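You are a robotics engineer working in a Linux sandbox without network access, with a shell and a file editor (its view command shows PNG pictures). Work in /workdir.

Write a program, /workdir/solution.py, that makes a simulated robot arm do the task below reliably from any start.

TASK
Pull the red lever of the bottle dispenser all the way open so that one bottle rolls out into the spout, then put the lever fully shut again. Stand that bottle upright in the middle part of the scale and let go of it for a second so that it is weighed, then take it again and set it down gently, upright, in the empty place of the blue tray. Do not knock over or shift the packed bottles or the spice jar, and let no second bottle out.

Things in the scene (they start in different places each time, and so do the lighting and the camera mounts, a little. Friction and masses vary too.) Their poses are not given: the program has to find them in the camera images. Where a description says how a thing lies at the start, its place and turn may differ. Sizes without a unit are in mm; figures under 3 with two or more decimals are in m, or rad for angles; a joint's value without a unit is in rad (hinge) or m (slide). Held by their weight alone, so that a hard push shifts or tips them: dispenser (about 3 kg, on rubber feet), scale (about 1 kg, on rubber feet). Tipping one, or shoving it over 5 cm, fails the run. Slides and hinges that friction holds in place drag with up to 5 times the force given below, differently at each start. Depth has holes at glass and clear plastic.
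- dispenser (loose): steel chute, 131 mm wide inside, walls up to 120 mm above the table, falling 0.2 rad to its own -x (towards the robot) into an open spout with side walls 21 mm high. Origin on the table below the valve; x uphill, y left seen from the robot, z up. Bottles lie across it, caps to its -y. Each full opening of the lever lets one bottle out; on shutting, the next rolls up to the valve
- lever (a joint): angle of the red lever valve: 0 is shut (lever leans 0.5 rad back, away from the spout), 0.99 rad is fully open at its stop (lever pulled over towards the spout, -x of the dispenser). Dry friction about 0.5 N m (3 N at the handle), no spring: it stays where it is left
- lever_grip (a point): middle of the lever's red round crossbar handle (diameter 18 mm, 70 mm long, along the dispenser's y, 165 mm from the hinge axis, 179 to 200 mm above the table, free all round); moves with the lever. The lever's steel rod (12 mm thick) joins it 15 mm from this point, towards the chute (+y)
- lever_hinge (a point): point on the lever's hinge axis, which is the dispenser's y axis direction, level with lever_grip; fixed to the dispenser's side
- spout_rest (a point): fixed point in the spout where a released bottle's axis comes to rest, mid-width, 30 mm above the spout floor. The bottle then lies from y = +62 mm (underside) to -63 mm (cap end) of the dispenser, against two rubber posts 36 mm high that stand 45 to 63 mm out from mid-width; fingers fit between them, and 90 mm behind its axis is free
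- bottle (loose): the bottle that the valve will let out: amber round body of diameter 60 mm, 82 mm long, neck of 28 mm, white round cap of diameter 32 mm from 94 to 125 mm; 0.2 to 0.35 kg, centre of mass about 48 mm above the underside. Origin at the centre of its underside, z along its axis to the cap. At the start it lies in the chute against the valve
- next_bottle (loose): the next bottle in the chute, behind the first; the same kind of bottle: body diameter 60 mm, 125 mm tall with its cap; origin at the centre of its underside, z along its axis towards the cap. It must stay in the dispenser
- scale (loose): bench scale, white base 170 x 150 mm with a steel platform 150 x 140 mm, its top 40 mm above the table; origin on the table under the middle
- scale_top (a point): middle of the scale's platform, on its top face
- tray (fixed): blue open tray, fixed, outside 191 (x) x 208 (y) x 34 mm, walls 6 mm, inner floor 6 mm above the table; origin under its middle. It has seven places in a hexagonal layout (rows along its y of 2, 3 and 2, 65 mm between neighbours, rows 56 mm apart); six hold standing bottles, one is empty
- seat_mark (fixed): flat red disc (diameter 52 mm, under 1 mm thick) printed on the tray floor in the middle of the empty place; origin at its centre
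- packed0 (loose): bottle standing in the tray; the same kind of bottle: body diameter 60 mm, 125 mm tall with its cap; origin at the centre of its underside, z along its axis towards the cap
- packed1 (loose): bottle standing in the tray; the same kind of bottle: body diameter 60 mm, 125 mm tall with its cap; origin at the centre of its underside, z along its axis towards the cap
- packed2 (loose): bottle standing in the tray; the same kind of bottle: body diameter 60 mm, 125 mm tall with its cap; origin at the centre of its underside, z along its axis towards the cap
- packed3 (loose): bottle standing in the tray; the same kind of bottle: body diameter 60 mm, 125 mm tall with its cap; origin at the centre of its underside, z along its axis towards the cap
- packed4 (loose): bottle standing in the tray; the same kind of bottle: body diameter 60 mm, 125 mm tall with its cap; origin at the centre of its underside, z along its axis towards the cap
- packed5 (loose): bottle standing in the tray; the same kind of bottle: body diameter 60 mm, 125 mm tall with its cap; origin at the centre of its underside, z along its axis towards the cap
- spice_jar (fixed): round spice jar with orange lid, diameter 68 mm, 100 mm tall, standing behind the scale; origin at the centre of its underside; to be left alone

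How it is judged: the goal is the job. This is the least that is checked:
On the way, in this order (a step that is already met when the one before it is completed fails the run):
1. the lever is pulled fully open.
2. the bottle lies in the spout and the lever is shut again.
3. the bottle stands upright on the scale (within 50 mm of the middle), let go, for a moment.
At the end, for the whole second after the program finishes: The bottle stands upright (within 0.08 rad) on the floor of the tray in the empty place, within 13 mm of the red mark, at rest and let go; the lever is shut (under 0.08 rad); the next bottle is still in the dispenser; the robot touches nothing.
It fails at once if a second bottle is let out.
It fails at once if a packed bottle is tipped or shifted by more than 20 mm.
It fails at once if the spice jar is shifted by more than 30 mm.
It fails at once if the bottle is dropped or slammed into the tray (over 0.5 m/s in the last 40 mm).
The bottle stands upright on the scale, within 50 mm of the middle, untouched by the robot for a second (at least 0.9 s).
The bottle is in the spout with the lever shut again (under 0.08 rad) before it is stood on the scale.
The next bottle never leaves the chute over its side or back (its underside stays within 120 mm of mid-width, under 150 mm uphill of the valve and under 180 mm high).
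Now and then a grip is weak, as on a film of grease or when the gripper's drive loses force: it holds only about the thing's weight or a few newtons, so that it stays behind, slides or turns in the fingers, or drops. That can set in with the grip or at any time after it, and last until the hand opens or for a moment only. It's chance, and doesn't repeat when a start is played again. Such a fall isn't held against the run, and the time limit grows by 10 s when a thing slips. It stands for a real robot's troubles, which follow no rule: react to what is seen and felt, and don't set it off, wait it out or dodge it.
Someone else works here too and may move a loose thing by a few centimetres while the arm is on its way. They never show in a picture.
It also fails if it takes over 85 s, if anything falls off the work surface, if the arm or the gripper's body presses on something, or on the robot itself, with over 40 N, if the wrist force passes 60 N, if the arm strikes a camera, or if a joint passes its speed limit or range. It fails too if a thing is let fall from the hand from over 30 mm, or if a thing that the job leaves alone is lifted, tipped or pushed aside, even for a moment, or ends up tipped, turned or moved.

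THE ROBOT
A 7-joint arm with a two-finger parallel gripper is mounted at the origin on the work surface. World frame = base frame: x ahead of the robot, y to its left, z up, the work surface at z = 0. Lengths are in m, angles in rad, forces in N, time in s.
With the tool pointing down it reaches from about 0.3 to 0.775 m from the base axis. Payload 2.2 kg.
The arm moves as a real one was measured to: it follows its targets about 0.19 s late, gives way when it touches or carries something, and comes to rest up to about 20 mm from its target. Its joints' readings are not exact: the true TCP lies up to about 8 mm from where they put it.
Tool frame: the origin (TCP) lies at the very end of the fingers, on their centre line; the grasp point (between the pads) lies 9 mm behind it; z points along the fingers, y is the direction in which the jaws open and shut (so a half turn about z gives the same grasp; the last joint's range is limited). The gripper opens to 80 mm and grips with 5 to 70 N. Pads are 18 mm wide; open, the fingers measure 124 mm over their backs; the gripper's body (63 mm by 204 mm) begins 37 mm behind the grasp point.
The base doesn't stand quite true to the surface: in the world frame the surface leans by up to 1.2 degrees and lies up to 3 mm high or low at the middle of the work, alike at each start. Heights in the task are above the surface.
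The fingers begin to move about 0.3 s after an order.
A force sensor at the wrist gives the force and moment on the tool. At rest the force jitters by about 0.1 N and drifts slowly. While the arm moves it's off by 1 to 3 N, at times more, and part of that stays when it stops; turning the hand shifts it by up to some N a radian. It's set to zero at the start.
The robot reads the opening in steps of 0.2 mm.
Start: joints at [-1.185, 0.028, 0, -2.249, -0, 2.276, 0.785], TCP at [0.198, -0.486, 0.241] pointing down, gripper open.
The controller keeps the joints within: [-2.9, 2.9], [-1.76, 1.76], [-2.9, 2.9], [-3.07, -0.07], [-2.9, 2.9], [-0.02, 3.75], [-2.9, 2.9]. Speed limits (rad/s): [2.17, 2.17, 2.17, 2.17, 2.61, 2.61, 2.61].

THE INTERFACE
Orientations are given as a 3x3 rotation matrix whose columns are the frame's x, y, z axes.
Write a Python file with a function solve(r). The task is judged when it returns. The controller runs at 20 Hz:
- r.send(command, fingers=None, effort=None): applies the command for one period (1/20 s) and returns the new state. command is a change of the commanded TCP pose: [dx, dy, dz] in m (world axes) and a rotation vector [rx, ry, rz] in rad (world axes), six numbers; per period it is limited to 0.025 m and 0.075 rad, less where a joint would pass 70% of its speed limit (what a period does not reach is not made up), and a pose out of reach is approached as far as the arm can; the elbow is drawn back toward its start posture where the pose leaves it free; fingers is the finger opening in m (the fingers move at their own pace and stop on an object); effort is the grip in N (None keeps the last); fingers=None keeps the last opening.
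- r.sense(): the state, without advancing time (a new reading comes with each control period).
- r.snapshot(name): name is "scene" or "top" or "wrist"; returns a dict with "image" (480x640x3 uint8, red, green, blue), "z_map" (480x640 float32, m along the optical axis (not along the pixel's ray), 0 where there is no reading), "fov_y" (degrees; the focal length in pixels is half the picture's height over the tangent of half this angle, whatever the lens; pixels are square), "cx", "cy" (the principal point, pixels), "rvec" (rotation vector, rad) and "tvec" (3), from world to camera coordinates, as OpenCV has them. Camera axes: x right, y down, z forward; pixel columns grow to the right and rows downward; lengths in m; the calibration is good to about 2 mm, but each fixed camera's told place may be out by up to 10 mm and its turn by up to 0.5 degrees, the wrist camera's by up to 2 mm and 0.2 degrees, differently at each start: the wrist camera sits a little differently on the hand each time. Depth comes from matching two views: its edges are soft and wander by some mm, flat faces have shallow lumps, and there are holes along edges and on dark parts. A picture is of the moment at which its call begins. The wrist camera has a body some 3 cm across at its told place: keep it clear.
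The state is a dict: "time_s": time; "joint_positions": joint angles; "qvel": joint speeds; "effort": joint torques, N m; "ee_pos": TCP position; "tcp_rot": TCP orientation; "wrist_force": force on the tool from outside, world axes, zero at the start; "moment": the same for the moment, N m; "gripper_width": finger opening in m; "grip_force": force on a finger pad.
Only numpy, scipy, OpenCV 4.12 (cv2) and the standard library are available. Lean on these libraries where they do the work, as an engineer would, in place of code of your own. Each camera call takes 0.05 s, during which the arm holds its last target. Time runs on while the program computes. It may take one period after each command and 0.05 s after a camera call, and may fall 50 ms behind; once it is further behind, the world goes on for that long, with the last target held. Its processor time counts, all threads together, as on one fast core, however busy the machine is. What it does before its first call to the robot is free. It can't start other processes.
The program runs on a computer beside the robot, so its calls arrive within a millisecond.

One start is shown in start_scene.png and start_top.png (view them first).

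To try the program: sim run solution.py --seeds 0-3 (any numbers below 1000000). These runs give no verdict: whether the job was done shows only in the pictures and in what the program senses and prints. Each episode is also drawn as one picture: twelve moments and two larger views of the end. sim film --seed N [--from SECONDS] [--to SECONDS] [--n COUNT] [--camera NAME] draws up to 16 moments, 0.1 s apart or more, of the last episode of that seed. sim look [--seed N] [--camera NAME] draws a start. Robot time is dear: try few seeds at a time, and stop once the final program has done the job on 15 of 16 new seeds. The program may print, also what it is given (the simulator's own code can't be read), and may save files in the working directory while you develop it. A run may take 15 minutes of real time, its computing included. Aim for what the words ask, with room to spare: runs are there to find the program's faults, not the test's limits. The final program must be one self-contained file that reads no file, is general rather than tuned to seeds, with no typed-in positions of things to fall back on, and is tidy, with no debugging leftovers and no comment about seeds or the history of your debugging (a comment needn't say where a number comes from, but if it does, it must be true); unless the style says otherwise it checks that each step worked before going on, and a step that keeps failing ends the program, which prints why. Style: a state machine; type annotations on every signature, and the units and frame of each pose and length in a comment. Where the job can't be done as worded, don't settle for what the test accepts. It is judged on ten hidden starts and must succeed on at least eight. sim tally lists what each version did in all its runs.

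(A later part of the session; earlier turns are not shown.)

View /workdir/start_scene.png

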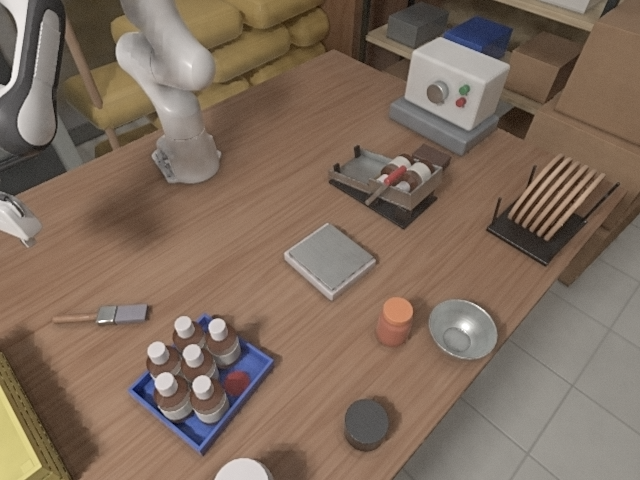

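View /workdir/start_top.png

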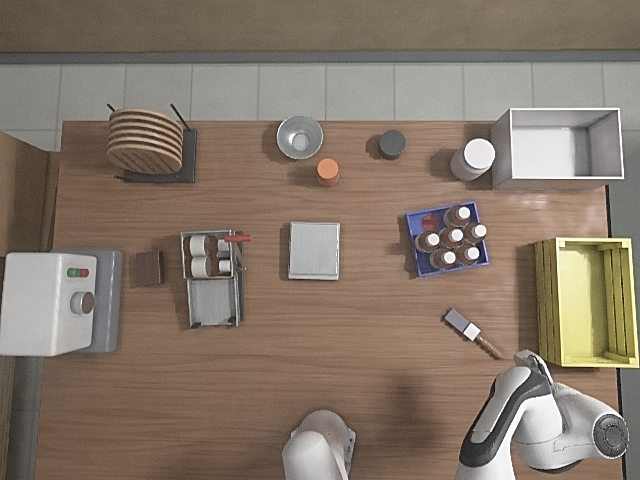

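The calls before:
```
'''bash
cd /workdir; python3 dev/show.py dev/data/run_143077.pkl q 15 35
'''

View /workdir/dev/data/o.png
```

```text
15.00 [ 0.25  0.46 -0.   -1.82 -0.03  2.28 -0.66] [ 3. -1.  7.]
15.30 [ 0.25  0.46 -0.   -1.82 -0.03  2.28 -0.66] [  2.  -1. -18.]
15.60 [ 0.25  0.43 -0.   -1.8  -0.03  2.26 -0.66] [  7.  -0. -29.]
15.90 [ 0.25  0.39 -0.   -1.79 -0.03  2.2  -0.66] [5. 0. 0.]
16.25 [ 0.25  0.38  0.   -1.79 -0.02  2.18 -0.66] [25. -8.  0.]
16.55 [ 0.25  0.29  0.04 -1.92  0.1   2.23 -0.71] [ 74. -17.  -6.]
16.85 [ 0.28  0.05  0.11 -2.25  0.4   2.38 -0.85] [64. -2. 23.]
17.15 [ 0.37 -0.06  0.12 -2.53  0.71  2.57 -1.06] [ 4.  9. 50.]
17.45 [ 0.39  0.02  0.12 -2.57  0.86  2.68 -1.21] [-10.   0.  12.]
17.80 [ 0.4   0.06  0.12 -2.56  0.91  2.73 -1.26] [-3. -2.  3.]
18.10 [ 0.41  0.1   0.12 -2.56  1.01  2.76 -1.35] [ 4. -3. 24.]
18.40 [ 0.41  0.17  0.15 -2.54  1.12  2.8  -1.46] [-1. -2. -2.]
18.70 [ 0.41  0.19  0.15 -2.52  1.12  2.81 -1.46] [ 2.  1. -6.]
19.00 [ 0.41  0.19  0.15 -2.52  1.12  2.81 -1.46] [ 3.  2. -5.]
19.35 [ 0.41  0.19  0.15 -2.52  1.12  2.81 -1.46] [ 3.  2. -2.]
19.65 [ 0.41  0.19  0.15 -2.52  1.15  2.81 -1.48] [ 3.  3. 20.]
19.95 [ 0.41  0.24  0.17 -2.52  1.26  2.84 -1.6 ] [-6. -1. 23.]
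20.25 [ 0.4   0.34  0.18 -2.47  1.35  2.87 -1.71] [-7. -2.  4.]
20.55 [ 0.39  0.39  0.19 -2.43  1.36  2.87 -1.73] [ 2. -0. -8.]
20.85 [ 0.39  0.39  0.19 -2.43  1.36  2.88 -1.73] [ 4.  2. -7.]
21.15 [ 0.39  0.39  0.19 -2.43  1.36  2.88 -1.73] [ 4.  3. -6.]
21.45 [ 0.39  0.38  0.19 -2.43  1.36  2.88 -1.73] [ 6.  3. -2.]
21.80 [ 0.39  0.37  0.19 -2.44  1.36  2.88 -1.73] [3. 1. 0.]
22.10 [ 0.39  0.36  0.19 -2.44  1.36  2.88 -1.73] [2. 0. 0.]
22.45 [ 0.39  0.36  0.19 -2.45  1.36  2.88 -1.73] [  2.  -0. -18.]
22.75 [ 0.39  0.3   0.19 -2.48  1.25  2.87 -1.6 ] [  6.  -1. -26.]
23.10 [ 0.39  0.2   0.18 -2.53  1.16  2.84 -1.5 ] [  3.  -1. -13.]
23.40 [ 0.4   0.12  0.15 -2.55  0.99  2.77 -1.34] [  4.  -1. -55.]
23.70 [ 0.4  -0.09  0.11 -2.55  0.72  2.6  -1.06] [ -3.  18. -37.]
24.00 [ 0.33 -0.23  0.1  -2.53  0.38  2.45 -0.88] [-34.  35.   4.]
24.30 [ 0.24 -0.2   0.1  -2.46 -0.04  2.39 -0.75] [-42.  32.   8.]
24.60 [ 0.17 -0.11  0.11 -2.39 -0.48  2.38 -0.6 ] [-41.  32.   5.]
24.90 [ 0.11 -0.03  0.1  -2.34 -0.92  2.38 -0.43] [-41.  33.   4.]
25.20 [ 0.08  0.05  0.05 -2.29 -1.38  2.38 -0.25] [-38.  27.  11.]
25.50 [ 0.06  0.15 -0.01 -2.26 -1.75  2.38 -0.05] [-25.   5.  46.]
25.80 [ 0.06  0.31 -0.02 -2.23 -1.91  2.35  0.12] [-20.  -3.  26.]
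26.10 [ 0.08  0.39 -0.03 -2.18 -1.95  2.32  0.19] [-11.  -2.  -2.]
26.55 [ 0.12  0.42 -0.06 -2.15 -1.97  2.31  0.21] [3. 1. 2.]
26.85 [ 0.13  0.43 -0.08 -2.14 -1.98  2.31  0.23] [ 2.  0. 16.]
27.15 [ 0.15  0.48 -0.1  -2.14 -2.    2.3   0.28] [-2. -0.  7.]
27.45 [ 0.17  0.52 -0.11 -2.12 -2.    2.3   0.3 ] [ 0.  0. -2.]
27.75 [ 0.19  0.53 -0.13 -2.11 -2.    2.3   0.31] [ 2. -0.  3.]
28.05 [ 0.2   0.54 -0.15 -2.11 -2.01  2.3   0.32] [ 0. -0.  5.]
28.35 [ 0.22  0.55 -0.16 -2.1  -2.01  2.3   0.34] [ 1. -1.  8.]
28.65 [ 0.23  0.55 -0.17 -2.1  -2.01  2.3   0.34] [ 1. -0.  0.]
28.95 [ 0.24  0.55 -0.19 -2.1  -2.01  2.3   0.35] [ 2. -0.  1.]
29.30 [ 0.26  0.55 -0.2  -2.1  -2.01  2.3   0.35] [ 6. -3. -2.]
29.60 [ 0.28  0.55 -0.21 -2.1  -2.01  2.3   0.35] [ 20.  -8. -21.]
29.95 [ 0.31  0.48 -0.21 -2.15 -1.98  2.3   0.34] [ 11.   3. -18.]
30.25 [ 0.31  0.39 -0.22 -2.19 -1.93  2.3   0.25] [  7.  -1. -50.]
30.55 [ 0.31  0.23 -0.22 -2.22 -1.84  2.31  0.08] [ 10.   0. -19.]
30.85 [ 0.31  0.15 -0.22 -2.25 -1.79  2.32 -0.01] [-1.  1.  8.]
31.15 [ 0.31  0.14 -0.21 -2.23 -1.55  2.3  -0.2 ] [-14.   1.   2.]
31.45 [ 0.29  0.17 -0.19 -2.12 -1.11  2.22 -0.59] [-19.   5.   9.]
31.75 [ 0.2   0.22 -0.15 -1.99 -0.66  2.17 -1.02] [-17.   3.   7.]
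32.05 [ 0.06  0.24 -0.1  -1.91 -0.23  2.16 -1.45] [-14.  -1.   6.]
32.35 [-0.03  0.25 -0.07 -1.88 -0.03  2.14 -1.67] [-12.  -6.   5.]
32.65 [-0.04  0.27 -0.05 -1.86 -0.01  2.14 -1.7 ] [-7.  2.  3.]
33.00 [-0.04  0.3  -0.05 -1.84 -0.    2.14 -1.7 ] [-3.  5. 19.]
33.30 [-0.05  0.35 -0.05 -1.84 -0.    2.17 -1.71] [-5.  4. 29.]
33.60 [-0.05  0.42 -0.05 -1.84 -0.    2.23 -1.71] [-0.  2. -2.]
33.90 [-0.05  0.42 -0.05 -1.84 -0.    2.26 -1.71] [ 5.  1. -4.]
34.20 [-0.05  0.42 -0.05 -1.84 -0.    2.27 -1.71] [ 6.  0. -3.]
34.55 [-0.05  0.41 -0.05 -1.85 -0.01  2.27 -1.71] [ 3. -0. -0.]
34.85 [-0.05  0.4  -0.05 -1.87 -0.01  2.28 -1.71] [-1. -0. 16.]
```

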